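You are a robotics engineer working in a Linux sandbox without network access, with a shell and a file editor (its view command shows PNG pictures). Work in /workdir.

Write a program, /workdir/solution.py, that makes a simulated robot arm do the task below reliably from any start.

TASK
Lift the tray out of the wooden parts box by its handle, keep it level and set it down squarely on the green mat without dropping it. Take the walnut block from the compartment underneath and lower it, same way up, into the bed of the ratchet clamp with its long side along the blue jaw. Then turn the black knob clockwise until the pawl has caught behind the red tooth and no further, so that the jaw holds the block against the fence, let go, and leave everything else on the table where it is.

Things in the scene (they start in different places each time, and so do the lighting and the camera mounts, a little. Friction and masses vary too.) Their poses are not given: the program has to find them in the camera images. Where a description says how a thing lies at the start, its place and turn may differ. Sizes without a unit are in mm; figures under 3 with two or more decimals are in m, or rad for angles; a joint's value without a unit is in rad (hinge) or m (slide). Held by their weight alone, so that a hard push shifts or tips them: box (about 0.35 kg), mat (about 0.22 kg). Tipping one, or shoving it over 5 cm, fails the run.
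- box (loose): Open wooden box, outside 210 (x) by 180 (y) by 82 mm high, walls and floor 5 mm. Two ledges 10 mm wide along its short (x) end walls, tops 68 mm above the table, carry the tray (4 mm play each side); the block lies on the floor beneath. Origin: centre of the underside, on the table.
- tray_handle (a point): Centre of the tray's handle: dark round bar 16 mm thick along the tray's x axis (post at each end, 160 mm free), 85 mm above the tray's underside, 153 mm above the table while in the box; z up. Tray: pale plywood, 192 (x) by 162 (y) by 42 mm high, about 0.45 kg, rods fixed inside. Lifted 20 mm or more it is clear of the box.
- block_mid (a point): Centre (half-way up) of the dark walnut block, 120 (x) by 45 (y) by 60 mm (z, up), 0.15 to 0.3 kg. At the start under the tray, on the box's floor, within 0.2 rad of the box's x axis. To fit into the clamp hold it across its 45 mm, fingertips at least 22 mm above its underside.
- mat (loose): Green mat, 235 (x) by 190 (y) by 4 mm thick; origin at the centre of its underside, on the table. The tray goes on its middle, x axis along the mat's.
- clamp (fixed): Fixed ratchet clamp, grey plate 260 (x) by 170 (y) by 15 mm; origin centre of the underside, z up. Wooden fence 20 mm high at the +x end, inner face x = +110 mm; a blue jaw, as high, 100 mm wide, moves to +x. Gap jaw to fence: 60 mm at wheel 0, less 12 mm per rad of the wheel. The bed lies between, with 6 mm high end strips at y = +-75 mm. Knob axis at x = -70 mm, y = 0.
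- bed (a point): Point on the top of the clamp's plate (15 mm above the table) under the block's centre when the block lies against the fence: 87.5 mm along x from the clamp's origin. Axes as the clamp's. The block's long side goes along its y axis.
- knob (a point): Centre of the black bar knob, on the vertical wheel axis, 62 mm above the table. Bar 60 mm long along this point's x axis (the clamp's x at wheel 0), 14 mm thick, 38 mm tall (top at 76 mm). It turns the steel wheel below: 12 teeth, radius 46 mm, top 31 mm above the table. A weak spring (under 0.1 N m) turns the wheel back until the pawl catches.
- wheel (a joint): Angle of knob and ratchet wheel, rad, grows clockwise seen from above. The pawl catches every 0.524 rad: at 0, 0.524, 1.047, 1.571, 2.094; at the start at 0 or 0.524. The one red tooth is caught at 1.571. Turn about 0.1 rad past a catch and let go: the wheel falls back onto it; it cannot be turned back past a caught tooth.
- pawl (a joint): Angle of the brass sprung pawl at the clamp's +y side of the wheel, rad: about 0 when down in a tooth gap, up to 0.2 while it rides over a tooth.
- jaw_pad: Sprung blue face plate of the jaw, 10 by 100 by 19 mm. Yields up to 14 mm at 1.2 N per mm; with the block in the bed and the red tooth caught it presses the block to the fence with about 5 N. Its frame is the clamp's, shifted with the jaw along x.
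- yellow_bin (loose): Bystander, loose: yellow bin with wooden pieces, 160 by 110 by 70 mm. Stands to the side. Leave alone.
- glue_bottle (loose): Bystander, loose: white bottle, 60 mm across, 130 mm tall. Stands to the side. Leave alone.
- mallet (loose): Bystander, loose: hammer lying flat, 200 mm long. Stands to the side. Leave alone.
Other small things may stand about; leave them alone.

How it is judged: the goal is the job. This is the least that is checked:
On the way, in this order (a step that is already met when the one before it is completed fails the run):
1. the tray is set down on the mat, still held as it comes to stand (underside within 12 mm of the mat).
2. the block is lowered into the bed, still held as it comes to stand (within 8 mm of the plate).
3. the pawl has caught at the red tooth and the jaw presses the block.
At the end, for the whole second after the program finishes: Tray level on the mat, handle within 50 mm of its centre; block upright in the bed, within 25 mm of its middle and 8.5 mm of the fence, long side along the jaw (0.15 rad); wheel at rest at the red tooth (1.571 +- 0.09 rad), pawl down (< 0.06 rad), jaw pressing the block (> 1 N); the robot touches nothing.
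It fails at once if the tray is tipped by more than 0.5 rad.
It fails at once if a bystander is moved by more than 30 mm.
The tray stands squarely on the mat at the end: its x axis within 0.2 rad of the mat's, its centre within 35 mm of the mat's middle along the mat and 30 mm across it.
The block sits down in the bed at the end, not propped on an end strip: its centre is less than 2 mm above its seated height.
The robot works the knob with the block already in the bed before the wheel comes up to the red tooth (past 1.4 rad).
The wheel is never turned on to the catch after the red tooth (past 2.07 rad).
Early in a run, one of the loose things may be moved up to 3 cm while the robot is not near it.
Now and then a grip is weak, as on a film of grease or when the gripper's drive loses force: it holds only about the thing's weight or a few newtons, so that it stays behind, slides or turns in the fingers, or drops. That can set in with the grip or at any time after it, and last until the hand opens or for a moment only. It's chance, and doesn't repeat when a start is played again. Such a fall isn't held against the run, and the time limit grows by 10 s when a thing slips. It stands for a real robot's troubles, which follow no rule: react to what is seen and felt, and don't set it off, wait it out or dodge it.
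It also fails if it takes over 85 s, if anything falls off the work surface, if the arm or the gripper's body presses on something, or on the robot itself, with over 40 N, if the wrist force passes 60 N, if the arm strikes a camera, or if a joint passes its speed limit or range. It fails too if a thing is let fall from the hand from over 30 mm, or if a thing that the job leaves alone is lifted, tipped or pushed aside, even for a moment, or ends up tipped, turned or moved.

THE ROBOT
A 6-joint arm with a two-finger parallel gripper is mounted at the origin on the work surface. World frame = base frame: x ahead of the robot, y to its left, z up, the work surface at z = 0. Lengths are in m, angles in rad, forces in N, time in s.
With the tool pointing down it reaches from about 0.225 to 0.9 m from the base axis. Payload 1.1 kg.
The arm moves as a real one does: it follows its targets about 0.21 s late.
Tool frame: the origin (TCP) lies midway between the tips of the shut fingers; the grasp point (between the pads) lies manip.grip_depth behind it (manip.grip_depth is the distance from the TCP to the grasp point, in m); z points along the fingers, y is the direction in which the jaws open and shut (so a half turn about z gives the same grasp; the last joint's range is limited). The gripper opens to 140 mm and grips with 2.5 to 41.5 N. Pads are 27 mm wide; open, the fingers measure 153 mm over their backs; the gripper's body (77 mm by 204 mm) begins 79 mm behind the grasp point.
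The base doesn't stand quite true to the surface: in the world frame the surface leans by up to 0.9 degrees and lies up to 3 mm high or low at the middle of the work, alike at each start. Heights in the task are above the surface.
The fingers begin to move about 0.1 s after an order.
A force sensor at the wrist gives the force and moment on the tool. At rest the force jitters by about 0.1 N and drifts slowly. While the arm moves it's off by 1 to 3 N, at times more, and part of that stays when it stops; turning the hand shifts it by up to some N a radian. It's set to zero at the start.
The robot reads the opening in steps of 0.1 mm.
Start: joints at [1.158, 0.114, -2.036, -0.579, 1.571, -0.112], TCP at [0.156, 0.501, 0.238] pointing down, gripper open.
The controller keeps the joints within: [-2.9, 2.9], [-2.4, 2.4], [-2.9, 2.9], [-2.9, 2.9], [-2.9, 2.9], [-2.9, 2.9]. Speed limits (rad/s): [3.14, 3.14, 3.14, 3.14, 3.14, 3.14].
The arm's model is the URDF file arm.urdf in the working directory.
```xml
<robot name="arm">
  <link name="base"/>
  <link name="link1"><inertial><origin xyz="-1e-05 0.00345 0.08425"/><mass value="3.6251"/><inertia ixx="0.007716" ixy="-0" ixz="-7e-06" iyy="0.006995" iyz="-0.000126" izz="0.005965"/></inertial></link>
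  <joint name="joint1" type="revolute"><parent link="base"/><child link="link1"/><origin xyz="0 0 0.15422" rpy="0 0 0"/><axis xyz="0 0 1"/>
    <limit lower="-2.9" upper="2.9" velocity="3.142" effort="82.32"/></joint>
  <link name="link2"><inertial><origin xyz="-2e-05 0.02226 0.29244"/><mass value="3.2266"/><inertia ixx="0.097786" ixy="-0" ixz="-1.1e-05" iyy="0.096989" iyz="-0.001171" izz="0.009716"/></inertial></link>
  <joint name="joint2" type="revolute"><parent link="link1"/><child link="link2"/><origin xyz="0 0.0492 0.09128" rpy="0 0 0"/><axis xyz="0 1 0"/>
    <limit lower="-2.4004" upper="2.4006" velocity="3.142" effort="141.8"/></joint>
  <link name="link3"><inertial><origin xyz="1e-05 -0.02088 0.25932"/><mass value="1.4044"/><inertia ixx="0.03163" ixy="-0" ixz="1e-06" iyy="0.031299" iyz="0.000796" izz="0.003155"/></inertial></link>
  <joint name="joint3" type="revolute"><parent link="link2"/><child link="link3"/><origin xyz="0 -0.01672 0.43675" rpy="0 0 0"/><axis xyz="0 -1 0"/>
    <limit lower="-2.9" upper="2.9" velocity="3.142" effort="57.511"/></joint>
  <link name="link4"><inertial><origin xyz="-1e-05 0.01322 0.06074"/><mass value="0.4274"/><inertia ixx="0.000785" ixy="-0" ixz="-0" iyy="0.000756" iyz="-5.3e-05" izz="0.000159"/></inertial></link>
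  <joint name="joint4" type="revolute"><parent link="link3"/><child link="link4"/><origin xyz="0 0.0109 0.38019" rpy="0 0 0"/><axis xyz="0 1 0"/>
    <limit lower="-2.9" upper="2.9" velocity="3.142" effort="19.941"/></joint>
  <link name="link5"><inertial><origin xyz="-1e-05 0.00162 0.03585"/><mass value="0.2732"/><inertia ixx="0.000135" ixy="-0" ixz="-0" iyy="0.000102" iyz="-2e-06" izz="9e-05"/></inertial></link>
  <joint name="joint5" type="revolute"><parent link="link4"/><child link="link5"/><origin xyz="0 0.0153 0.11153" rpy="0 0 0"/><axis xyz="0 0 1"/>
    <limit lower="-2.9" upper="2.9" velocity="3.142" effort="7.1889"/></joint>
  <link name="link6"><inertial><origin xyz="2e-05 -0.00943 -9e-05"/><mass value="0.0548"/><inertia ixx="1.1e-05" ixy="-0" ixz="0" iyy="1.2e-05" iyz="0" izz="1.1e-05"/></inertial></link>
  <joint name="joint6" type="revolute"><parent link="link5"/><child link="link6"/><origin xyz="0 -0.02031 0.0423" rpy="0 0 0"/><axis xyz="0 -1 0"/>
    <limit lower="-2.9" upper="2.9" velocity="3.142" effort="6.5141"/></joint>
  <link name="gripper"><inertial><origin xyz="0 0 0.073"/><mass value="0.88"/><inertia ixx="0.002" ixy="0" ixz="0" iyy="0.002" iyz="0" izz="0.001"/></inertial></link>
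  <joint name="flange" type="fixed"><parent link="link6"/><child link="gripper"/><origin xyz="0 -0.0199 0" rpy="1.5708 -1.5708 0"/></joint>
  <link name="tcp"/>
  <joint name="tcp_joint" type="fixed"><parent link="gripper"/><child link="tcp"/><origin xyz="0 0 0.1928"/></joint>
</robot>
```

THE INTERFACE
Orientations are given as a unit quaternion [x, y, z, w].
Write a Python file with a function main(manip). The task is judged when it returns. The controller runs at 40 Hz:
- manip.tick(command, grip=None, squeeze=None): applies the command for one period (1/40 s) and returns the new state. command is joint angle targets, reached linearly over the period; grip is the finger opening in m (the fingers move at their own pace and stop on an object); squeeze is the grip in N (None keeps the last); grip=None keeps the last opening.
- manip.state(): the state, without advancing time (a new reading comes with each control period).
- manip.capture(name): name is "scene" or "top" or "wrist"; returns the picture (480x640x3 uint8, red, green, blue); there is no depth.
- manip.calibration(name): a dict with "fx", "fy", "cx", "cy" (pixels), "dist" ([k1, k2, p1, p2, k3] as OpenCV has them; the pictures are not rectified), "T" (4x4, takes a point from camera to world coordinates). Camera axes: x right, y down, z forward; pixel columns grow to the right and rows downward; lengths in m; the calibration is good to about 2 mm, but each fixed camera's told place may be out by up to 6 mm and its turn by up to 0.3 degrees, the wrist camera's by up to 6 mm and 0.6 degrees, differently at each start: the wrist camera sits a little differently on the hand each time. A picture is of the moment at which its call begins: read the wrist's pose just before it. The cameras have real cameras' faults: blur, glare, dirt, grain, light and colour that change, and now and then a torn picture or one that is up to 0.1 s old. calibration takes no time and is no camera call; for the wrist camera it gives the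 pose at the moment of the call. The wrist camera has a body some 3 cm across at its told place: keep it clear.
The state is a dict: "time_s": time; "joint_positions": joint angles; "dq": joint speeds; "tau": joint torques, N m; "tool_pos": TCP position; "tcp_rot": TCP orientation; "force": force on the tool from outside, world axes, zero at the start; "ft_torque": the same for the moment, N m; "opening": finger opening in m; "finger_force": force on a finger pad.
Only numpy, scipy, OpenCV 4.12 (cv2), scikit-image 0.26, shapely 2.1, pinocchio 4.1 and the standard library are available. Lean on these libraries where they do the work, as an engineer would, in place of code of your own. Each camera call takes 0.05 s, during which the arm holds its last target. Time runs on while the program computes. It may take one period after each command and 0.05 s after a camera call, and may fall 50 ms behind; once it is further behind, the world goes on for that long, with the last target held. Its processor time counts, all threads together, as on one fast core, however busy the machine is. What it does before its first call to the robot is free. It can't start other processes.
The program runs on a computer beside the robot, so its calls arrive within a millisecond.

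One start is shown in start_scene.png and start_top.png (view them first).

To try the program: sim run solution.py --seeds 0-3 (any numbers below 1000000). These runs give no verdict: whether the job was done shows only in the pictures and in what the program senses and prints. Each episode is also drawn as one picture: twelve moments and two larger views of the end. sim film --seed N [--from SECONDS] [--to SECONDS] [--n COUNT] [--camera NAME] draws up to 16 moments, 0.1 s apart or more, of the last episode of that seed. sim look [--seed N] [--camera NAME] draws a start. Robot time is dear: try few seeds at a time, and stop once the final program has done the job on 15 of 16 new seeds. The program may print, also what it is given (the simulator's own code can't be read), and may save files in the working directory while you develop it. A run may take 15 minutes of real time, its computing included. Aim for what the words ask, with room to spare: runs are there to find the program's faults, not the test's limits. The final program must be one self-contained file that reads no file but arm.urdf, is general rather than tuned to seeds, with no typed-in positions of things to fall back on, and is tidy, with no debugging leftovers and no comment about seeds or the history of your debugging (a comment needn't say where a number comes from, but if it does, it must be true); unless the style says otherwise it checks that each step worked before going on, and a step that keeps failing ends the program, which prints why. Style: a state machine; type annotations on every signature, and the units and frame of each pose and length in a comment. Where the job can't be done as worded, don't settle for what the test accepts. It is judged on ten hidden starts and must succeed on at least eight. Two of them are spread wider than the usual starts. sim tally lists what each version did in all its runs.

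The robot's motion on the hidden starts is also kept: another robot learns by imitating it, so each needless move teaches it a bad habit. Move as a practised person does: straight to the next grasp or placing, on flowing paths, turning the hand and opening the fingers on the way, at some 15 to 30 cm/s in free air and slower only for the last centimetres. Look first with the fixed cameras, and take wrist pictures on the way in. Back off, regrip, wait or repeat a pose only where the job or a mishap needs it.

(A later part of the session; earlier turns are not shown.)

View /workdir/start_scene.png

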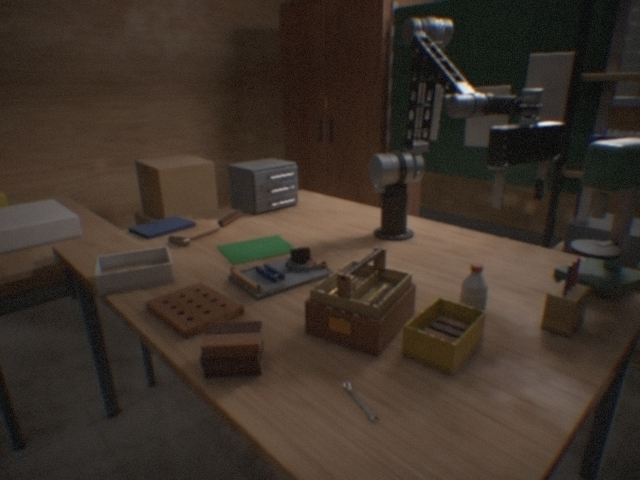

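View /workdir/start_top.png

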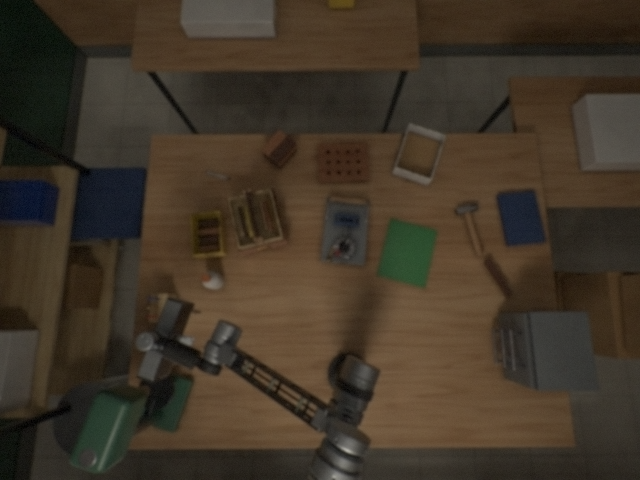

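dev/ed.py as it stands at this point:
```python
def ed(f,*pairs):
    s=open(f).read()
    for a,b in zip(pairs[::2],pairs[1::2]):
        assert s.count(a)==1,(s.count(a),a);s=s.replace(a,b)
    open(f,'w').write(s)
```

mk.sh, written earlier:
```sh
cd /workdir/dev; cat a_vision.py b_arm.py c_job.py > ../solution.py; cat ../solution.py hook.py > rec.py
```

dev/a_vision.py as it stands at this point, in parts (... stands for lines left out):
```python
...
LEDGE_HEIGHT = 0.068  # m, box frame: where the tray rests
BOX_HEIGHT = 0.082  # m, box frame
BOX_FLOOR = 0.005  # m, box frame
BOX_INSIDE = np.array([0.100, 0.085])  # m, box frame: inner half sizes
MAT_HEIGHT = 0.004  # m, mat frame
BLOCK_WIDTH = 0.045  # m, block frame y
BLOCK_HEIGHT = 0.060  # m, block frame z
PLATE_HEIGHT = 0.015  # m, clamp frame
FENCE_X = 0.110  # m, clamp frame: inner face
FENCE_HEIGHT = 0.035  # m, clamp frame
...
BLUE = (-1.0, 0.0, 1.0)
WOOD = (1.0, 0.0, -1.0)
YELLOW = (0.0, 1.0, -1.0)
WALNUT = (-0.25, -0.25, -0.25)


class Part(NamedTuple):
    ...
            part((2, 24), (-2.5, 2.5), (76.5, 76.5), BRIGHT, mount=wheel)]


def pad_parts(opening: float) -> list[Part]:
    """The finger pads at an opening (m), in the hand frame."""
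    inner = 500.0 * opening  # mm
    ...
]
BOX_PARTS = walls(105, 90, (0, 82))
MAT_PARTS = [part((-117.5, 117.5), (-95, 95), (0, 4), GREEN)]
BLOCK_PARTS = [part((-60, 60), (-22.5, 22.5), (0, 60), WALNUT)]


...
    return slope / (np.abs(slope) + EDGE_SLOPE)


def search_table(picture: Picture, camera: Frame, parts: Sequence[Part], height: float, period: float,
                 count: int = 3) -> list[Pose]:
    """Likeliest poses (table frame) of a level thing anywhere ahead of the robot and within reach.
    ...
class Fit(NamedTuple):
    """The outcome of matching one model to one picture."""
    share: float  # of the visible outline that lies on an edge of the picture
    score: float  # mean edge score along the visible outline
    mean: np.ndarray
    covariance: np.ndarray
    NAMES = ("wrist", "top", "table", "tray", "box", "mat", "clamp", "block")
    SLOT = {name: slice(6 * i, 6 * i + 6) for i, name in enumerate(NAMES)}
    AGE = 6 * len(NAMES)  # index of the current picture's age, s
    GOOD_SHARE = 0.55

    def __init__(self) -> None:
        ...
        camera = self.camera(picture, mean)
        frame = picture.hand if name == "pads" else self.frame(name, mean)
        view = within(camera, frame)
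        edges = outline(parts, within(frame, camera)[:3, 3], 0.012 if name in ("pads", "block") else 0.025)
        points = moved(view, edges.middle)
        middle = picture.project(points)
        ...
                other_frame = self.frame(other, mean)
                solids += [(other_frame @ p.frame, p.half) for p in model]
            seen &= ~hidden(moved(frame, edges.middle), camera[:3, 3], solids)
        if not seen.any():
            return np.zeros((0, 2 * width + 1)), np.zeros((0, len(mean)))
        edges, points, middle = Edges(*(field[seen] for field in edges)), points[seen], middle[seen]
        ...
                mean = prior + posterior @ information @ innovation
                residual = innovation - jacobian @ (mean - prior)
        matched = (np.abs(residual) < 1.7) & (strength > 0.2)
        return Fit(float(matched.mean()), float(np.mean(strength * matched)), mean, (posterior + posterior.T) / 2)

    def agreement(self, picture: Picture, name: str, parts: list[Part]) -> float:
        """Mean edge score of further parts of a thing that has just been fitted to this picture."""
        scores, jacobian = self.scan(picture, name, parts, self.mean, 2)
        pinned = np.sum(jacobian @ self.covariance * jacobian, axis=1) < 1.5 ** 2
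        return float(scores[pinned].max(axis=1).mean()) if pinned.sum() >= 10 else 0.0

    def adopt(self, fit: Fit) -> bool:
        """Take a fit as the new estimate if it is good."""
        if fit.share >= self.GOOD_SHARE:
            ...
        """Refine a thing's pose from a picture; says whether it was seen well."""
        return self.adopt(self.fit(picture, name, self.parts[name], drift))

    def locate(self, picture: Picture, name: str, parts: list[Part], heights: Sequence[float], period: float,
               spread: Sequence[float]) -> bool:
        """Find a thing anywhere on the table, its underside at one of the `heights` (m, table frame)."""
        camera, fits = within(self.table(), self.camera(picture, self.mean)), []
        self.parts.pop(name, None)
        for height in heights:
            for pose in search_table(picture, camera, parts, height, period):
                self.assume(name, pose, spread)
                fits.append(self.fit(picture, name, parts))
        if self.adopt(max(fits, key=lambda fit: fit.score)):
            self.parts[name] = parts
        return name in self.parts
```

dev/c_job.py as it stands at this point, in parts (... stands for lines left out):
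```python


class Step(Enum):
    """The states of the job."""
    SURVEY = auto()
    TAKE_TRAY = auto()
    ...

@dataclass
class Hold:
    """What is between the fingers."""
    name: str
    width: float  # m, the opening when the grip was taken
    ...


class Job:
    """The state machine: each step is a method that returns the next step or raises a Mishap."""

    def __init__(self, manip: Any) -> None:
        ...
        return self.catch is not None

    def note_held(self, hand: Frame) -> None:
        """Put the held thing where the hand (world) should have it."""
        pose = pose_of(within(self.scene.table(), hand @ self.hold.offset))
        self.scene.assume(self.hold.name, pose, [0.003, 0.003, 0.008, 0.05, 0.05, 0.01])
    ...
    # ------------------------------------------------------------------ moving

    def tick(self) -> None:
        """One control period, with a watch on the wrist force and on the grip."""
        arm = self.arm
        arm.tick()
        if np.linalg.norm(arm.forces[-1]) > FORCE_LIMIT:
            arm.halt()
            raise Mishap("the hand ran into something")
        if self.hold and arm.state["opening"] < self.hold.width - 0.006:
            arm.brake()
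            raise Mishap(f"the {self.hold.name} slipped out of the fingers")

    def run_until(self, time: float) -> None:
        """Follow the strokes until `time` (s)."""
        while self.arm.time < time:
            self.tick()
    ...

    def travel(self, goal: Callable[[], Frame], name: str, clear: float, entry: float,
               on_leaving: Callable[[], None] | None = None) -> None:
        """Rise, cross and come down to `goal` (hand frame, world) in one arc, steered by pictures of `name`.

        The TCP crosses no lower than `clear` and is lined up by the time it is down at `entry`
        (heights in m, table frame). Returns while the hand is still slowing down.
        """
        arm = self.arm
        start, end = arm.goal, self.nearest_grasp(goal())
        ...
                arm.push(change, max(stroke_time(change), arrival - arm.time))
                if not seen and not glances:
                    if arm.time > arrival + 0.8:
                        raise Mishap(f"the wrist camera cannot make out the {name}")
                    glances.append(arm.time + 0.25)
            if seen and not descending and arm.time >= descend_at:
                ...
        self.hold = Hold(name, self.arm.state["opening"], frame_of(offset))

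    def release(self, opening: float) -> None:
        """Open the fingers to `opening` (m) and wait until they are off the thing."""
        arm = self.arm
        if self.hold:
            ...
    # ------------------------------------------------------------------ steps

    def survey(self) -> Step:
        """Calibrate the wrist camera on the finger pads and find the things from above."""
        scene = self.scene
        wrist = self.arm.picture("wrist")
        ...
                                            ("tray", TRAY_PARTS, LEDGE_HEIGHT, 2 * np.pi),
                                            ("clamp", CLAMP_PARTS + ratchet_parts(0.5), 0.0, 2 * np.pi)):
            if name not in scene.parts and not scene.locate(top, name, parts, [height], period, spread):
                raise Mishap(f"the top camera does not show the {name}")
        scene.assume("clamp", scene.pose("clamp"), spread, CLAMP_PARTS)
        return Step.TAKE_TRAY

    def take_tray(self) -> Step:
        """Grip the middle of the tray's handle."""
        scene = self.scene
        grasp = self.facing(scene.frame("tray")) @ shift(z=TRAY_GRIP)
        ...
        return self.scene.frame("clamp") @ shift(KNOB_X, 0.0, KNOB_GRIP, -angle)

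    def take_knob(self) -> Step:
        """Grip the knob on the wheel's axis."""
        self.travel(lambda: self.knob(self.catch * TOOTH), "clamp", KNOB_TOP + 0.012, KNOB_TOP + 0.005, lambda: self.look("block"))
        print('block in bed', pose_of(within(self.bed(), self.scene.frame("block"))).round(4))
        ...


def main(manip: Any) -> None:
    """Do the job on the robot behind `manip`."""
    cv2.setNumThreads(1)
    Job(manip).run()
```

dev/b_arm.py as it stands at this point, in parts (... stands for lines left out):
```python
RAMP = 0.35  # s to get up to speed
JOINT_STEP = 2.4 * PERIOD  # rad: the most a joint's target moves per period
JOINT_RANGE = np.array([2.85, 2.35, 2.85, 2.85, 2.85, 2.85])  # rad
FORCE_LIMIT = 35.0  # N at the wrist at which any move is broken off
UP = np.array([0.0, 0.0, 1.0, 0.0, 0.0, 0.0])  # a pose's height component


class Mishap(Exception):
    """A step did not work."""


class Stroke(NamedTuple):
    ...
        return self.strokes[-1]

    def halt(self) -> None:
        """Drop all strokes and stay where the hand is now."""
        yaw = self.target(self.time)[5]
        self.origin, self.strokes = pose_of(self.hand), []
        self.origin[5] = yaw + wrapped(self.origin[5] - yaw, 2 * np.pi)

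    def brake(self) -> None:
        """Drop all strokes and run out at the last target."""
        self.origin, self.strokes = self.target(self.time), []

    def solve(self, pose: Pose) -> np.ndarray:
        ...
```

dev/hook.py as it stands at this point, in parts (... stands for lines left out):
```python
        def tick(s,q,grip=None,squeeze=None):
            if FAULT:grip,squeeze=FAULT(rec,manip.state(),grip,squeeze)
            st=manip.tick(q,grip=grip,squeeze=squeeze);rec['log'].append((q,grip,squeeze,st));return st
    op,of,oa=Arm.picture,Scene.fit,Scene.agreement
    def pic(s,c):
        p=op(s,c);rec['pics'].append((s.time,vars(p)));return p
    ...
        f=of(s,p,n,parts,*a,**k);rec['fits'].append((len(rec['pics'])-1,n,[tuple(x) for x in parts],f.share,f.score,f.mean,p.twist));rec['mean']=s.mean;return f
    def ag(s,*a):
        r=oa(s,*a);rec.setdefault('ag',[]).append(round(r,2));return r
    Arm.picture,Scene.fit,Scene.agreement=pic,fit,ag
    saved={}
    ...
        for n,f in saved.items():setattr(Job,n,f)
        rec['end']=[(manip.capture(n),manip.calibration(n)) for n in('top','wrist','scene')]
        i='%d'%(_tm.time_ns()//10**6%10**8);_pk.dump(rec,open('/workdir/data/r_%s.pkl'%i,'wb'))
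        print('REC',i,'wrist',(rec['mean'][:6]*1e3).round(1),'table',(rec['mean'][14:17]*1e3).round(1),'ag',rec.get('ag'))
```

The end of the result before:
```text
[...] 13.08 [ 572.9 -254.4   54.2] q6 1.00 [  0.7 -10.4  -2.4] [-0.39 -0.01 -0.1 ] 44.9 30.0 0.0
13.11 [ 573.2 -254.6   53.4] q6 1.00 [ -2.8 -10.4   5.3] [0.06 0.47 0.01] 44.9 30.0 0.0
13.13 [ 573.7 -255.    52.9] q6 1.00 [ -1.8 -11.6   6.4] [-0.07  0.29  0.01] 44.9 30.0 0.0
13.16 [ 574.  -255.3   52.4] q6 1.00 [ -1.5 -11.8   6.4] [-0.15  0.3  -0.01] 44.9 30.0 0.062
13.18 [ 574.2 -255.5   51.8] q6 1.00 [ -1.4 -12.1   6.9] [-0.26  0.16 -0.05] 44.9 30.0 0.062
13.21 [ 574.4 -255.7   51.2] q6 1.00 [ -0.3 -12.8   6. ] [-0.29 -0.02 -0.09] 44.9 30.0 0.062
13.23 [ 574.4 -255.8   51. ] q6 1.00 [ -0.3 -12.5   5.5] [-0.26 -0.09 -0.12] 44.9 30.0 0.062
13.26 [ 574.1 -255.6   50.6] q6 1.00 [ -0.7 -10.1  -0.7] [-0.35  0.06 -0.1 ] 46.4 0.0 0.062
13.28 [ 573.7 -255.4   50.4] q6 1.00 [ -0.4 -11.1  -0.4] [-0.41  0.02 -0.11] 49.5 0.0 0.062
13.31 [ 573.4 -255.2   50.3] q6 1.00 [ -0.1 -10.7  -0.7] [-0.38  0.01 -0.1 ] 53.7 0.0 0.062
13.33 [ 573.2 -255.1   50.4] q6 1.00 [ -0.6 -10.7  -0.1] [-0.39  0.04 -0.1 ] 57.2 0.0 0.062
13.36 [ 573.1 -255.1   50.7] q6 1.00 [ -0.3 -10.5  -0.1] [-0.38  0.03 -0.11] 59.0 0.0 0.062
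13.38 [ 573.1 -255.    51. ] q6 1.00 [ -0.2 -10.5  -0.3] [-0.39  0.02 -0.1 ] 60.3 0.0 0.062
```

```bash
cd /workdir; sim film --seed 0 --from 9.6 --to 11.1 --n 6 --camera wrist; sim film --seed 0 --from 13 --to 13.5 --n 6 --camera wrist; python - <<'E'
import cv2,glob,os,numpy as np
f=sorted(glob.glob('pics/*'),key=os.path.getmtime)[-2:];cv2.imwrite('dev/m.png',np.vstack([cv2.imread(x) for x in f]))
E
```

View /workdir/dev/m.png

```text
picture: /workdir/pics/part_0_0.png
picture: /workdir/pics/part_1_0.png
```

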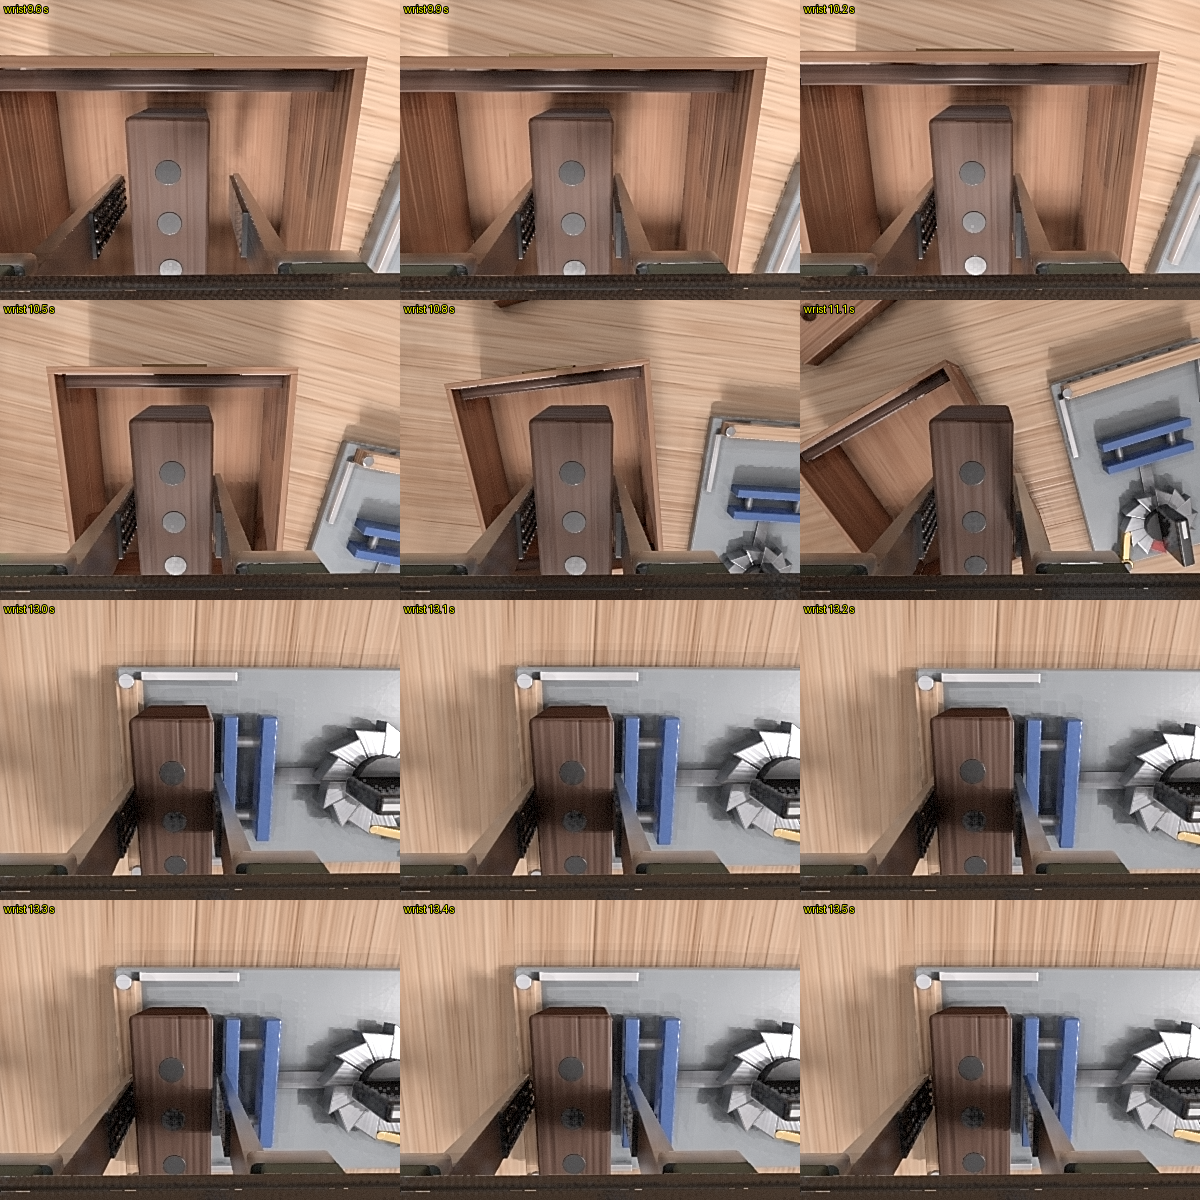

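```bash
cd /workdir/dev; python - <<'E'
from ed import ed
s=open('a_vision.py').read()
a=s.index('    def agreement');b=s.index('    def adopt(')
s=s[:a]+s[b:]
s+='''
    def locate_fallen(self, picture: Picture, name: str, parts: list[Part], half: Sequence[float], period: float) -> bool:
        """Find a thing near where it was last known, at any height and possibly leaning on something.

        `half` holds the half sizes (m) of its underside; `period` is as for locate.
        """
        last, camera = self.pose(name), within(self.table(), self.camera(picture, self.mean))
        self.parts[name] = parts
        places = [last] + [pose for height in (0.005, 0.04, 0.075)
                           for pose in search_table(picture, camera, parts, height, period, 1)
                           if 0.03 < np.hypot(*(pose - last)[:2]) < 0.2 or abs(wrapped(pose[5] - last[5])) > 0.25]

        def trial(pose: Pose, spread: Sequence[float]) -> Fit:
            self.assume(name, pose, spread)
            return self.fit(picture, name, parts)

        fits = []
        leans = [(0.0, 0.0)] + [lean for tilt in (-0.42, -0.2, 0.2, 0.42) for lean in ((tilt, 0.0), (0.0, tilt))]
        for place, (roll, pitch), lowest in itertools.product(places, leans, (0.005, 0.035, 0.072)):
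            height = lowest + abs(pitch) * half[0] + abs(roll) * half[1]
            frame = shift(place[0], place[1], height, place[5]) @ frame_of([0, 0, 0, roll, pitch, 0])
            fits.append(trial(pose_of(frame), [0.018, 0.018, 0.01, 0.08, 0.08, 0.13]))
        for keep in (6, 3, 2):
            fits = sorted(fits, key=lambda fit: -fit.support)[:keep]
            fits = [trial(fit.mean[self.SLOT[name]], [0.005, 0.005, 0.01, 0.1, 0.1, 0.05]) for fit in fits]
        self.assume(name, last, [0.02, 0.02, 0.02, 0.1, 0.1, 0.1])
        return self.adopt(max(fits, key=lambda fit: fit.support))
'''
open('a_vision.py','w').write(s)
ed('a_vision.py',
'WALNUT = (-0.25, -0.25, -0.25)\n','',
'BOX_INSIDE = np.array([0.100, 0.085])  # m, box frame: inner half sizes\n','',
'BLOCK_HEIGHT = 0.060  # m, block frame z\n','',
'BLOCK_PARTS = [part((-60, 60), (-22.5, 22.5), (0, 60), WALNUT)]','''BLOCK_ON_WOOD = block_parts(BLUE)
BLOCK_ON_CLAMP = block_parts(DARK)''',
'def pad_parts','''def block_parts(colour: Sequence[float]) -> list[Part]:
    """The block, and the three grey discs on its top as octagons."""
    return [part((-59.5, 59.5), (-22.3, 22.3), (1, 59), colour)] + [
        part((-7, 7), (-2, 2), (60.3, 60.3), BLUE, "y", mount=shift(x=x, yaw=eighth * np.pi / 4))
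        for x in (-0.03, 0.0, 0.03) for eighth in range(4)]


def pad_parts''',
'    score: float  # mean edge score along the visible outline','    support: float  # sum of the edge scores of those pieces',
'float(np.mean(strength * matched))','float(strength @ matched)',
'key=lambda fit: fit.score','key=lambda fit: fit.support',
'0.012 if name in ("pads", "block") else 0.025','{"pads": 0.012, "block": 0.015}.get(name, 0.025)',
'if not seen.any():','if seen.mean() < 0.3:',
'GOOD_SHARE = 0.55','GOOD_SHARE = 0.58',
)
E
cat > c_job.py <<'E'


# ---------------------------------------------------------------------------- the job

# Heights of the TCP in m, in the frame of the tray, the block and the clamp.
TRAY_GRIP = HANDLE_HEIGHT - 0.024
BLOCK_GRIP = 0.029
KNOB_GRIP = 0.052
LOOKOUT = 0.24  # m, table frame: height of the TCP from which a fallen thing is looked for
OVERTURN = 0.13  # rad past the red tooth's catch
# Standard deviations of a pose; m and rad, table frame.
LOOSE = (0.012, 0.012, 0.0, 0.0, 0.0, 0.06)  # how a loose thing may move between pictures
FIXED = (0.002, 0.002, 0.0, 0.0, 0.0, 0.01)  # lets a closer view of the clamp overrule earlier ones
FROM_ABOVE = (0.006, 0.006, 0.0, 0.0, 0.0, 0.04)  # error of a pose from the top camera
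ATTEMPTS = 4  # failures of one step that end the program


class Step(Enum):
    """The states of the job."""
    SURVEY = auto()
    TAKE_TRAY = auto()
    PLACE_TRAY = auto()
    FIND_TRAY = auto()
    TAKE_BLOCK = auto()
    PLACE_BLOCK = auto()
    FIND_BLOCK = auto()
    TAKE_KNOB = auto()
    TURN_KNOB = auto()
    CHECK_CLAMP = auto()
    DONE = auto()


# Where the job goes on after a mishap that leaves the hand empty. Other steps are tried again.
RECOVERY = {
    Step.TAKE_TRAY: Step.FIND_TRAY, Step.PLACE_TRAY: Step.FIND_TRAY,
    Step.TAKE_BLOCK: Step.FIND_BLOCK, Step.PLACE_BLOCK: Step.FIND_BLOCK,
    Step.TAKE_KNOB: Step.CHECK_CLAMP, Step.TURN_KNOB: Step.CHECK_CLAMP,
}


@dataclass
class Hold:
    """What is between the fingers."""
    name: str
    width: float  # m, the opening when the grip was taken
    offset: Frame  # the thing in the hand frame


def hand_pose(frame: Frame) -> Pose:
    """The pose (world) of a hand frame (world), its yaw unwrapped to suit the last joint."""
    pose = pose_of(frame)
    pose[5] += last_joint(pose) - wrapped(last_joint(pose), 2 * np.pi)
    return pose


def last_joint(pose: Pose) -> float:
    """The last joint's angle (rad) for an upright hand pose (world)."""
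    return np.arctan2(pose[1], pose[0]) - np.arcsin(ARM_OFFSET / np.hypot(pose[0], pose[1])) - pose[5]


class Job:
    """The state machine: each step is a method that returns the next step or raises a Mishap."""

    def __init__(self, manip: Any) -> None:
        self.arm = Arm(manip)
        self.scene = Scene()
        self.hold: Hold | None = None
        self.catches = [0, 1]  # the catches on which the wheel may be resting

    def run(self) -> None:
        """Work through the steps until the job is done or one of them keeps failing."""
        step, failures = Step.SURVEY, dict.fromkeys(Step, 0)
        while step is not Step.DONE:
            try:
                step = getattr(self, step.name.lower())()
            except Mishap as mishap:
                print(f"{self.arm.time:.1f} s, {step.name}: {mishap}")
                failures[step] += 1
                if failures[step] >= ATTEMPTS:
                    print(f"Stopped: {step.name} failed {ATTEMPTS} times.")
                    return
                if not self.hold:
                    step = mishap.resume or RECOVERY.get(step, step)
        print(f"Done after {self.arm.time:.1f} s.")

    # ------------------------------------------------------------------ looking

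    def look(self, name: str) -> bool:
        """Take a wrist picture on the way to `name`; says whether its pose is now known well enough."""
        picture = self.arm.picture("wrist")
        if self.hold:
            self.see_held(picture)
        if name == "clamp":
            return self.see_clamp(picture)
        # The carried tray may hide the mat, which the top camera has then shown well enough.
        return self.scene.observe(picture, name, LOOSE) or name == "mat"

    def see_clamp(self, picture: Picture) -> bool:
        """Refine the clamp's pose and narrow down the wheel's catch; says whether both are known."""
        fits = {catch: self.scene.fit(picture, "clamp", CLAMP_PARTS + ratchet_parts(catch), FIXED) for catch in self.catches}
        best = max(fits, key=lambda catch: fits[catch].support)
        if not self.scene.adopt(fits[best]):
            return False
        self.catches = [catch for catch in fits if fits[catch].support > 0.85 * fits[best].support]
        self.scene.parts["clamp"] = CLAMP_PARTS + ratchet_parts(best)
        return len(self.catches) == 1

    def note_held(self, hand: Frame) -> None:
        """Put the held thing where the hand (world) should have it."""
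        pose = pose_of(within(self.scene.table(), hand @ self.hold.offset))
        self.scene.assume(self.hold.name, pose, [0.005, 0.005, 0.008, 0.08, 0.08, 0.01])

    def see_held(self, picture: Picture) -> None:
        """Allow for the held thing having slid or turned in the fingers."""
        self.note_held(picture.hand)
        name = self.hold.name
        fit = self.scene.fit(replace(picture, twist=np.zeros(6)), name, self.scene.parts[name])
        offset = within(picture.hand, self.scene.frame(name, fit.mean))
        slip = pose_of(within(self.hold.offset, offset))
        if fit.share > 0.7 and (np.linalg.norm(slip[:3]) > 0.004 or np.linalg.norm(slip[3:5]) > 0.04):
            self.hold.offset = self.between_pads(name, offset)

    @staticmethod
    def between_pads(name: str, offset: Frame) -> Frame:
        """The nearest way for a thing (hand frame) to sit centred between the pads and parallel to them."""
        to_pads = shift(z=HANDLE_HEIGHT if name == "tray" else BLOCK_GRIP)
        pose = pose_of(offset @ to_pads)
        pose[1] = 0.0
        pose[5] -= wrapped(pose[5])
        if name == "block":  # only the round handle can roll
            pose[3] = 0.0
        return frame_of(pose) @ np.linalg.inv(to_pads)

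    # ------------------------------------------------------------------ moving

    def tick(self) -> None:
        """One control period, with a watch on the wrist force and on the grip."""
        arm = self.arm
        arm.tick()
        force, earlier = np.linalg.norm(arm.forces[-1]), np.linalg.norm(arm.forces[0])
        if force > earlier + 2.0 and (force > FORCE_LIMIT or np.linalg.norm(arm.forces[-1] - arm.forces[0]) > KNOCK):
            arm.halt()
            raise Mishap("the hand ran into something")
        if self.hold and arm.state["opening"] < self.hold.width - 0.006:
            arm.brake()
            self.note_held(arm.hand)
            name, self.hold = self.hold.name, None
            raise Mishap(f"the {name} slipped out of the fingers")

    def run_until(self, time: float) -> None:
        """Follow the strokes until `time` (s)."""
        while self.arm.time < time:
            self.tick()

    def either_way(self, frame: Frame, hand: Frame, next_yaw: float | None = None, sweep: float = 0.0) -> Frame:
        """`hand`, given in a symmetric `frame` (world), or the same after a half turn: whichever is handier.

        `next_yaw` (rad, world) is the hand's yaw at the goal after this one, and `sweep` (rad) is a
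        clockwise turn for which the last joint must have room.
        """
        def effort(choice: Frame) -> float:
            pose = hand_pose(frame @ choice)
            turning = abs(pose[5] - self.arm.goal[5]) + (0.0 if next_yaw is None else abs(next_yaw - pose[5]))
            cramped = max(-last_joint(pose), last_joint(pose) + sweep) > JOINT_RANGE[5] - 0.08
            return turning + 0.4 * abs(last_joint(pose)) + 100.0 * cramped

        return min(hand, shift(yaw=np.pi) @ hand, key=effort)

    def world_height(self, height: float) -> float:
        """World z (m) of a height (m, table frame) at the hand's goal."""
        return moved(self.scene.table(), np.r_[self.arm.goal[:2], height])[2]

    def lift(self, clear: float) -> float:
        """Start rising to a little over `clear` (m, table frame); returns when (s) the TCP is ordered past it."""
        arm, level = self.arm, self.world_height(clear)
        if arm.goal[2] < level + 0.02:
            rise = UP * (level + 0.025 - arm.goal[2])
            arm.push(rise, stroke_time(rise, 0.2 if self.hold else SPEED))
        time = arm.time
        while arm.target(time)[2] < level:
            time += PERIOD
        return time

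    def travel(self, goal: Callable[[], Frame], name: str, clear: float, entry: float) -> None:
        """Rise, cross and come down to `goal` (hand frame, world) in one arc, steered by pictures of `name`.

        The TCP crosses no lower than `clear` (m, table frame) and is lined up by the time it is
        `entry` (m) above the goal. Returns while the hand is still slowing down.
        """
        arm = self.arm

        def approach() -> tuple[Pose, Pose]:
            """The level move and the descent along the fingers (both world) that remain to the goal."""
            frame = goal()
            rest = hand_pose(frame) - arm.goal
            down = np.r_[frame[:3, 2] * rest[2] / frame[2, 2], np.zeros(3)]
            return rest - down, down

        set_off = self.lift(clear)
        risen, (level, down) = arm.end_time, approach()
        arrival = set_off + arm.push(level, start=set_off).duration
        descent = Stroke(down, 0.0, stroke_time(down, 0.2))
        descend_at = max(risen - 0.1, arrival + 0.2 - descent.time_at(1 - entry / max(-down[2], entry)))
        glances = [arrival + lead for lead in (-0.75, -0.3, 0.1) if arrival + lead > set_off + 0.4 or lead > 0]
        seen = descending = False
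        while glances or not descending:
            if glances and arm.time >= glances[0]:
                glances.pop(0)
                seen |= self.look(name)
                level, down = approach()
                change = level + down if descending else level
                arm.push(change, max(stroke_time(change), arrival - arm.time))
                if not seen and not glances:
                    if arm.time > arrival + 0.8:
                        raise Mishap(f"the wrist camera cannot make out the {name}")
                    glances.append(arm.time + 0.25)
            if seen and not descending and arm.time >= descend_at:
                arm.push(approach()[1], descent.duration)
                descending = True
            self.tick()
        self.run_until(arm.end_time - RAMP / 2)

    def grip(self, name: str, width: float, squeeze: float) -> None:
        """Close the fingers with `squeeze` (N) and check that they press on something about `width` (m) wide."""
        arm = self.arm
        self.run_until(arm.end_time + 0.1)
        for _ in range(ATTEMPTS):
            arm.opening, arm.squeeze = 0.0, squeeze
            ordered, openings = arm.time, deque([arm.state["opening"]], maxlen=4)
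            while arm.time < ordered + 0.3 or (np.ptp(openings) > 0.0003 and arm.time < ordered + 2.0):
                self.tick()
                openings.append(arm.state["opening"])
            if arm.state["finger_force"] > 0.5 * squeeze or openings[-1] < width / 2:
                break
            print(f"{arm.time:.1f} s: the grip on the {name} is weak, taking it again")
            self.release(openings[-1] + 0.015)
        if abs(arm.state["opening"] - width) > 0.005:
            raise Mishap(f"the fingers stand at {1000 * arm.state['opening']:.0f} mm and do not have the {name}")

    def pick(self, name: str, width: float, squeeze: float) -> None:
        """Grip a thing that is `width` (m) wide with `squeeze` (N), and note how it sits in the hand."""
        self.grip(name, width, squeeze)
        offset = self.between_pads(name, within(self.arm.hand, self.scene.frame(name)))
        self.hold = Hold(name, self.arm.state["opening"], offset)

    def release(self, opening: float) -> None:
        """Open the fingers to `opening` (m) and wait until they are off the thing."""
        arm = self.arm
        if self.hold:
            self.note_held(arm.hand)
        self.hold, arm.opening = None, opening
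        free, deadline = min(arm.state["opening"] + 0.008, opening - 0.002), arm.time + 1.5
        while arm.state["opening"] < free and arm.time < deadline:
            arm.tick()

    def set_down(self, seat: Frame, load: float) -> None:
        """Lower the held thing onto `seat` (its frame there, world) until the wrist feels `load` (N)."""
        arm, name = self.arm, self.hold.name
        way = within(seat, frame_of(arm.goal) @ self.hold.offset)[2, 3]
        down = np.r_[-seat[:3, 2], np.zeros(3)]
        approach = arm.push(down * (way - 0.002), stroke_time(down * way, 0.05))
        arm.push(down * 0.011, 1.0, approach.start + approach.duration - RAMP)
        deadline, loads = arm.end_time + LAG, [force[2] for force in arm.forces]
        while min(loads[-2:]) - np.median(loads) < load and arm.time < deadline:
            self.tick()
            loads.append(arm.forces[-1][2])
        arm.brake()
        arm.origin[2] = arm.hand[2, 3]
        if abs(within(seat, arm.hand @ self.hold.offset)[2, 3]) > 0.004:
            self.see_held(arm.picture("wrist"))
            height = within(seat, arm.hand @ self.hold.offset)[2, 3]
            if height > 0.007:
                raise Mishap(f"the {name} met something {1000 * height:.0f} mm above its place")

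    def look_for(self, name: str, parts: list[Part], half: Sequence[float], period: float) -> None:
        """Go above a lost thing and find it again; the arguments are those of Scene.locate_fallen."""
        arm = self.arm
        self.release(0.07)
        set_off = self.lift(LOOKOUT - 0.025)
        arm.push(np.r_[self.scene.pose(name)[:2], arm.goal[2], 0.0, 0.0, arm.goal[5]] - arm.goal, start=set_off)
        self.run_until(set_off)
        arm.opening = 0.11
        self.run_until(arm.end_time + LAG)
        if not self.scene.locate_fallen(arm.picture("wrist"), name, parts, half, period):
            raise Mishap(f"the {name} is not to be seen the right way up")

    # ------------------------------------------------------------------ places

    def mat_seat(self) -> Frame:
        """The tray's place on the mat, world."""
        return self.scene.frame("mat") @ shift(z=MAT_HEIGHT)

    def bed(self) -> Frame:
        """The block's place midway between jaw and fence, world."""
        gap = max(OPEN_GAP - JAW_FEED * TOOTH * max(self.catches), BLOCK_WIDTH)
        return self.scene.frame("clamp") @ shift(FENCE_X - gap / 2, 0.0, PLATE_HEIGHT, np.pi / 2)

    def knob(self) -> Frame:
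        """The hand frame (world) that grips the resting knob."""
        return self.scene.frame("clamp") @ shift(KNOB_X, 0.0, KNOB_GRIP, -TOOTH * np.mean(self.catches))

    def misplaced(self, name: str, seat: Frame, limits: Sequence[float]) -> bool:
        """Whether a thing's pose in the frame `seat` (world) exceeds `limits` (m, rad), half turns aside."""
        error = pose_of(within(seat, self.scene.frame(name)))
        error[5] = wrapped(error[5])
        return bool(np.any(np.abs(error) > limits))

    # ------------------------------------------------------------------ steps

    def survey(self) -> Step:
        """Calibrate the wrist camera on the finger pads and find the things from above."""
        scene = self.scene
        wrist, top = self.arm.picture("wrist"), self.arm.picture("top")
        scene.adopt(scene.fit(wrist, "pads", pad_parts(wrist.opening)))
        for name, parts, height, period in (("mat", MAT_PARTS, 0.0, np.pi),
                                            ("tray", TRAY_PARTS, LEDGE_HEIGHT, 2 * np.pi),
                                            ("clamp", CLAMP_PARTS + ratchet_parts(0.5), 0.0, 2 * np.pi)):
            if name not in scene.parts and not scene.locate(top, name, parts, height, period, FROM_ABOVE):
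                raise Mishap(f"the top camera does not show the {name}")
        scene.assume("clamp", scene.pose("clamp"), FROM_ABOVE)
        return Step.TAKE_TRAY

    def take_tray(self) -> Step:
        """Grip the middle of the tray's handle."""
        scene = self.scene
        grasp = self.either_way(scene.frame("tray"), shift(z=TRAY_GRIP))
        self.arm.opening = 0.06
        self.travel(lambda: scene.frame("tray") @ grasp, "tray", 0.19, 0.045)
        if "box" not in scene.parts:
            scene.assume("box", scene.pose("tray") * [1, 1, 0, 0, 0, 1], FIXED, BOX_PARTS)
        self.pick("tray", HANDLE_WIDTH, 40.0)
        return Step.PLACE_TRAY

    def place_tray(self) -> Step:
        """Carry the tray level to the middle of the mat, set it down, and check it on the way up."""
        scene, hold = self.scene, self.hold
        scene.observe(self.arm.picture("top"), "mat", LOOSE)
        above = self.either_way(self.mat_seat(), shift(z=0.015) @ np.linalg.inv(hold.offset)) @ hold.offset
        self.travel(lambda: self.mat_seat() @ above @ np.linalg.inv(hold.offset), "mat", BOX_HEIGHT + 0.015 + TRAY_GRIP, 0.06)
        self.set_down(self.mat_seat(), 4.5)
        self.release(0.07)
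        self.run_until(self.lift(OVER_TRAY))
        picture = self.arm.picture("wrist")
        if scene.observe(picture, "tray"):
            scene.observe(picture, "mat", LOOSE)
        if self.misplaced("tray", self.mat_seat(), [0.02, 0.018, 0.012, 0.12, 0.12, 0.12]):
            raise Mishap("the tray does not stand squarely on the mat")
        return Step.TAKE_BLOCK

    def find_tray(self) -> Step:
        """Find the tray after a mishap."""
        self.look_for("tray", TRAY_PARTS, (0.096, 0.081), 2 * np.pi)
        return Step.TAKE_TRAY

    def take_block(self) -> Step:
        """Grip the middle of the block across its width."""
        scene = self.scene
        if "block" not in scene.parts:
            scene.assume("block", scene.pose("box") + UP * BOX_FLOOR, [0.018, 0.018, 0.0, 0.0, 0.0, 0.1], BLOCK_ON_WOOD)
        grasp = self.either_way(scene.frame("block"), shift(z=BLOCK_GRIP))
        self.arm.opening = 0.07
        self.travel(lambda: scene.frame("block") @ grasp, "block", OVER_TRAY, 0.055)
        self.pick("block", BLOCK_WIDTH, 40.0)
        return Step.PLACE_BLOCK

    def place_block(self) -> Step:
        """Carry the block to the clamp, lower it into the bed, and check it on the way up."""
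        scene, hold = self.scene, self.hold
        scene.parts["block"] = BLOCK_ON_CLAMP
        hover = shift(z=FENCE_HEIGHT - PLATE_HEIGHT + 0.008)
        above = self.either_way(self.bed(), hover @ np.linalg.inv(hold.offset), hand_pose(self.knob())[5]) @ hold.offset
        self.travel(lambda: self.bed() @ above @ np.linalg.inv(hold.offset), "clamp", BOX_HEIGHT + 0.018 + BLOCK_GRIP, 0.045)
        self.set_down(self.bed(), 4.0)
        self.release(0.062)
        self.run_until(self.lift(OVER_KNOB))
        scene.observe(self.arm.picture("wrist"), "block")
        if self.misplaced("block", self.bed(), [0.013, 0.012, 0.012, 0.15, 0.15, 0.12]):
            raise Mishap("the block does not sit in the bed")
        return Step.TAKE_KNOB

    def find_block(self) -> Step:
        """Find the block after a mishap."""
        self.look_for("block", BLOCK_ON_WOOD, (0.06, BLOCK_WIDTH / 2), np.pi)
        return Step.TAKE_BLOCK

    def take_knob(self) -> Step:
        """Grip the knob on the wheel's axis."""
        grasp = self.either_way(self.knob(), np.eye(4), sweep=(RED_CATCH - self.catches[0]) * TOOTH + OVERTURN)
        self.travel(lambda: self.knob() @ grasp, "clamp", OVER_KNOB, 0.03)
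        self.grip("knob", KNOB_WIDTH, 25.0)
        return Step.TURN_KNOB

    def turn_knob(self) -> Step:
        """Turn the knob a little past the red tooth's catch, giving way to side loads."""
        arm, catch = self.arm, self.catches[0]
        angle = (RED_CATCH - catch) * TOOTH + OVERTURN
        self.catches = list(range(catch, RED_CATCH + 2))
        arm.push(np.array([0.0, 0.0, 0.0, 0.0, 0.0, -angle]), angle / 1.2 + RAMP)
        finish, unloaded = arm.end_time + LAG, arm.forces[0]
        while arm.time < finish:
            self.tick()
            load = arm.forces[-1] - unloaded
            arm.origin[:3] += GIVE * PERIOD * (load - np.clip(load, -7.0, 7.0))
        return Step.CHECK_CLAMP

    def check_clamp(self) -> Step:
        """Let go, lift the hand off and see that the wheel rests at the red tooth."""
        self.release(0.06)
        self.lift(OVER_KNOB + 0.01)
        self.run_until(self.arm.end_time + LAG)
        if not self.look("clamp"):
            raise Mishap("the wrist camera cannot make out the wheel")
        if self.catches[0] < RED_CATCH:
            raise Mishap("the wheel is short of the red tooth", Step.TAKE_KNOB)
        if self.catches[0] > RED_CATCH:
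            raise Mishap("the wheel is past the red tooth and cannot be turned back")
        return Step.DONE


def main(manip: Any) -> None:
    """Do the job on the robot behind `manip`."""
    cv2.setNumThreads(1)
    Job(manip).run()
E
python - <<'E'
from ed import ed
ed('c_job.py','''LOOKOUT = 0.24  # m, table frame: height of the TCP from which a fallen thing is looked for
''','''# Heights of the TCP in m, table frame.
OVER_TRAY = 0.11  # clears the tray on the mat, and the box
OVER_KNOB = KNOB_TOP + 0.012  # clears the knob, and the block in the bed
LOOKOUT = 0.23  # gives a view of a fallen thing
''')
ed('b_arm.py','''    """A step did not work."""
''','''    """A step did not work; `resume` may name the step that puts it right."""

    def __init__(self, reason: str, resume: Step | None = None) -> None:
        super().__init__(reason)
        self.resume = resume
''','''FORCE_LIMIT = 35.0  # N at the wrist at which any move is broken off
''','''ARM_OFFSET = 0.0587  # m by which the tool's axis lies to the side of the plane that the first joint turns
FORCE_LIMIT = 40.0  # N at the wrist at which any move is broken off
KNOCK = 22.0  # N of sudden change at which any move is broken off
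GIVE = 0.0003  # m/s per N with which the hand yields while it turns the knob
''','''2 * np.pi)

    def brake''','''2 * np.pi)
        for _ in range(self.forces.maxlen):
            self.tick()

    def brake''','stay where the hand is now.','let the arm come to rest where the hand is now.')
ed('a_vision.py','heights: Sequence[float], period','height: float, period','at one of the `heights` (m, table frame)."""','at `height` (m, table frame).\n\n        `period` (rad) is the turn after which it looks the same; `spread` is as for assume.\n        """',
'''        for height in heights:
            for pose in search_table(picture, camera, parts, height, period):
                self.assume(name, pose, spread)
                fits.append(self.fit(picture, name, parts))
''','''        for pose in search_table(picture, camera, parts, height, period):
            self.assume(name, pose, spread)
            fits.append(self.fit(picture, name, parts))
''')
s=open('hook.py').read().replace('Scene.agreement','Job.misplaced')
a=s.index('    def ag(');b=s.index('    Arm.picture,Scene.fit,Job.misplaced=pic')
s=s[:a]+'''    def ag(s,n,seat,l):
        e=pose_of(within(seat,s.scene.frame(n)));e[5]=wrapped(e[5]);print('  placed',n,(e*1e3).round(0));return oa(s,n,seat,l)
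    osd,osh=Job.set_down,Job.see_held
    def sd(s,seat,l):
        osd(s,seat,l);print('  seat',s.hold.name,(within(seat,s.arm.hand@s.hold.offset)[:3,3]*1e3).round(1),s.catches,'held',rec.pop('h',''))
    def sh(s,p):
        o=s.hold.offset;osh(s,p);f=rec['fits'][-1];e=pose_of(within(o,within(p.hand,s.scene.frame(s.hold.name,f[5]))))
        rec['h']=rec.get('h','')+' %.2f%s%s'%(f[3],(e*1e3).round().astype(int)[[0,2,3,4]],'*'*(o is not s.hold.offset))
    Job.set_down,Job.see_held=sd,sh
'''+s[b:]
s=s.replace("    saved={}","    saved={'set_down':osd,'see_held':osh}").replace(",'ag',rec.get('ag'))",")\n        print('  ',' '.join('%d%s%.2f/%.0f'%(f[0],f[1][0],f[3],f[4]) for f in rec['fits'] if f[0]!=1 and sum(g[0]==f[0] for g in rec['fits'])<12))")
open('hook.py','w').write(s)
E
sh mk.sh; cd ..; sim run dev/rec.py --seeds 1-4
```

```text
seed 1: stopped at 0.25 s: the program stopped with an error, or used up its computing time (0.25 s)
  peaks (forces smoothed over 0.04 s; joint_speed as a share of its limit): {'wrist_N': 0.01, 'joint_speed': 0.0}
  printed:
    Traceback (most recent call last):
      File "/workdir/dev/rec.py", line 1096, in main
        try:_main(M())
            ~~~~~^^^^^
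      File "/workdir/dev/rec.py", line 1058, in main
        Job(manip).run()
        ~~~~~~~~~~~~~~^^
      File "/workdir/dev/rec.py", line 710, in run
        step = getattr(self, step.name.lower())()
      File "/workdir/dev/rec.py", line 1094, in w
        rec['steps'].append((s.arm.time,n));return saved[n](s)
                                                   ~~~~~~~~^^^
      File "/workdir/dev/rec.py", line 949, in survey
        scene.adopt(scene.fit(wrist, "pads", pad_parts(wrist.opening)))
                    ~~~~~~~~~^^^^^^^^^^^^^^^^^^^^^^^^^^^^^^^^^^^^^^^^^
      File "/workdir/dev/rec.py", line 1077, in fit
        f=of(s,p,n,parts,*a,**k);rec['fits'].append((len(rec['pics'])-1,n,[tuple(x) for x in parts],f.share,f.score,f.mean,p.twist));rec['mean']=s.mean;return f
                                                                                                            ^^^^^^^
    AttributeError: 'Fit' object has no attribute 'score'. Did you mean: 'share'?
    
    During handling of the above exception, another exception occurred:
    
    Traceback (most recent call last):
      File "/workdir/dev/rec.py", line 1102, in main
        print('REC',i,'wrist',(rec['mean'][:6]*1e3).round(1),'table',(rec['mean'][14:17]*1e3).round(1))
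                               ~~~^^^^^^^^
    KeyError: 'mean'
seed 2: stopped at 0.25 s: the program stopped with an error, or used up its computing time (0.25 s)
  peaks (forces smoothed over 0.04 s; joint_speed as a share of its limit): {'wrist_N': 0.01, 'joint_speed': 0.0}
  printed:
    Traceback (most recent call last):
      File "/workdir/dev/rec.py", line 1096, in main
        try:_main(M())
            ~~~~~^^^^^
      File "/workdir/dev/rec.py", line 1058, in main
        Job(manip).run()
        ~~~~~~~~~~~~~~^^
      File "/workdir/dev/rec.py", line 710, in run
        step = getattr(self, step.name.lower())()
      File "/workdir/dev/rec.py", line 1094, in w
        rec['steps'].append((s.arm.time,n));return saved[n](s)
                                                   ~~~~~~~~^^^
      File "/workdir/dev/rec.py", line 949, in survey
        scene.adopt(scene.fit(wrist, "pads", pad_parts(wrist.opening)))
                    ~~~~~~~~~^^^^^^^^^^^^^^^^^^^^^^^^^^^^^^^^^^^^^^^^^
      File "/workdir/dev/rec.py", line 1077, in fit
        f=of(s,p,n,parts,*a,**k);rec['fits'].append((len(rec['pics'])-1,n,[tuple(x) for x in parts],f.share,f.score,f.mean,p.twist));rec['mean']=s.mean;return f
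                                                                                                            ^^^^^^^
    AttributeError: 'Fit' object has no attribute 'score'. Did you mean: 'share'?
    
    During handling of the above exception, another exception occurred:
    
    Traceback (most recent call last):
      File "/workdir/dev/rec.py", line 1102, in main
        print('REC',i,'wrist',(rec['mean'][:6]*1e3).round(1),'table',(rec['mean'][14:17]*1e3).round(1))
                               ~~~^^^^^^^^
    KeyError: 'mean'
seed 3: stopped at 0.25 s: the program stopped with an error, or used up its computing time (0.25 s)
  peaks (forces smoothed over 0.04 s; joint_speed as a share of its limit): {'wrist_N': 0.01, 'joint_speed': 0.0}
  printed:
    Traceback (most recent call last):
      File "/workdir/dev/rec.py", line 1096, in main
        try:_main(M())
            ~~~~~^^^^^
      File "/workdir/dev/rec.py", line 1058, in main
        Job(manip).run()
        ~~~~~~~~~~~~~~^^
      File "/workdir/dev/rec.py", line 710, in run
        step = getattr(self, step.name.lower())()
      File "/workdir/dev/rec.py", line 1094, in w
        rec['steps'].append((s.arm.time,n));return saved[n](s)
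                                                   ~~~~~~~~^^^
      File "/workdir/dev/rec.py", line 949, in survey
        scene.adopt(scene.fit(wrist, "pads", pad_parts(wrist.opening)))
                    ~~~~~~~~~^^^^^^^^^^^^^^^^^^^^^^^^^^^^^^^^^^^^^^^^^
      File "/workdir/dev/rec.py", line 1077, in fit
        f=of(s,p,n,parts,*a,**k);rec['fits'].append((len(rec['pics'])-1,n,[tuple(x) for x in parts],f.share,f.score,f.mean,p.twist));rec['mean']=s.mean;return f
                                                                                                            ^^^^^^^
    AttributeError: 'Fit' object has no attribute 'score'. Did you mean: 'share'?
    
    During handling of the above exception, another exception occurred:
    
    Traceback (most recent call last):
      File "/workdir/dev/rec.py", line 1102, in main
        print('REC',i,'wrist',(rec['mean'][:6]*1e3).round(1),'table',(rec['mean'][14:17]*1e3).round(1))
                               ~~~^^^^^^^^
    KeyError: 'mean'
seed 4: stopped at 0.25 s: the program stopped with an error, or used up its computing time (0.25 s)
  peaks (forces smoothed over 0.04 s; joint_speed as a share of its limit): {'wrist_N': 0.01, 'joint_speed': 0.0}
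  printed:
    Traceback (most recent call last):
      File "/workdir/dev/rec.py", line 1096, in main
        try:_main(M())
            ~~~~~^^^^^
      File "/workdir/dev/rec.py", line 1058, in main
        Job(manip).run()
        ~~~~~~~~~~~~~~^^
      File "/workdir/dev/rec.py", line 710, in run
        step = getattr(self, step.name.lower())()
      File "/workdir/dev/rec.py", line 1094, in w
        rec['steps'].append((s.arm.time,n));return saved[n](s)
                                                   ~~~~~~~~^^^
      File "/workdir/dev/rec.py", line 949, in survey
        scene.adopt(scene.fit(wrist, "pads", pad_parts(wrist.opening)))
                    ~~~~~~~~~^^^^^^^^^^^^^^^^^^^^^^^^^^^^^^^^^^^^^^^^^
      File "/workdir/dev/rec.py", line 1077, in fit
        f=of(s,p,n,parts,*a,**k);rec['fits'].append((len(rec['pics'])-1,n,[tuple(x) for x in parts],f.share,f.score,f.mean,p.twist));rec['mean']=s.mean;return f
                                                                                                            ^^^^^^^
    AttributeError: 'Fit' object has no attribute 'score'. Did you mean: 'share'?
    
    During handling of the above exception, another exception occurred:
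    
    Traceback (most recent call last):
      File "/workdir/dev/rec.py", line 1102, in main
        print('REC',i,'wrist',(rec['mean'][:6]*1e3).round(1),'table',(rec['mean'][14:17]*1e3).round(1))
                               ~~~^^^^^^^^
    KeyError: 'mean'
4 run
```

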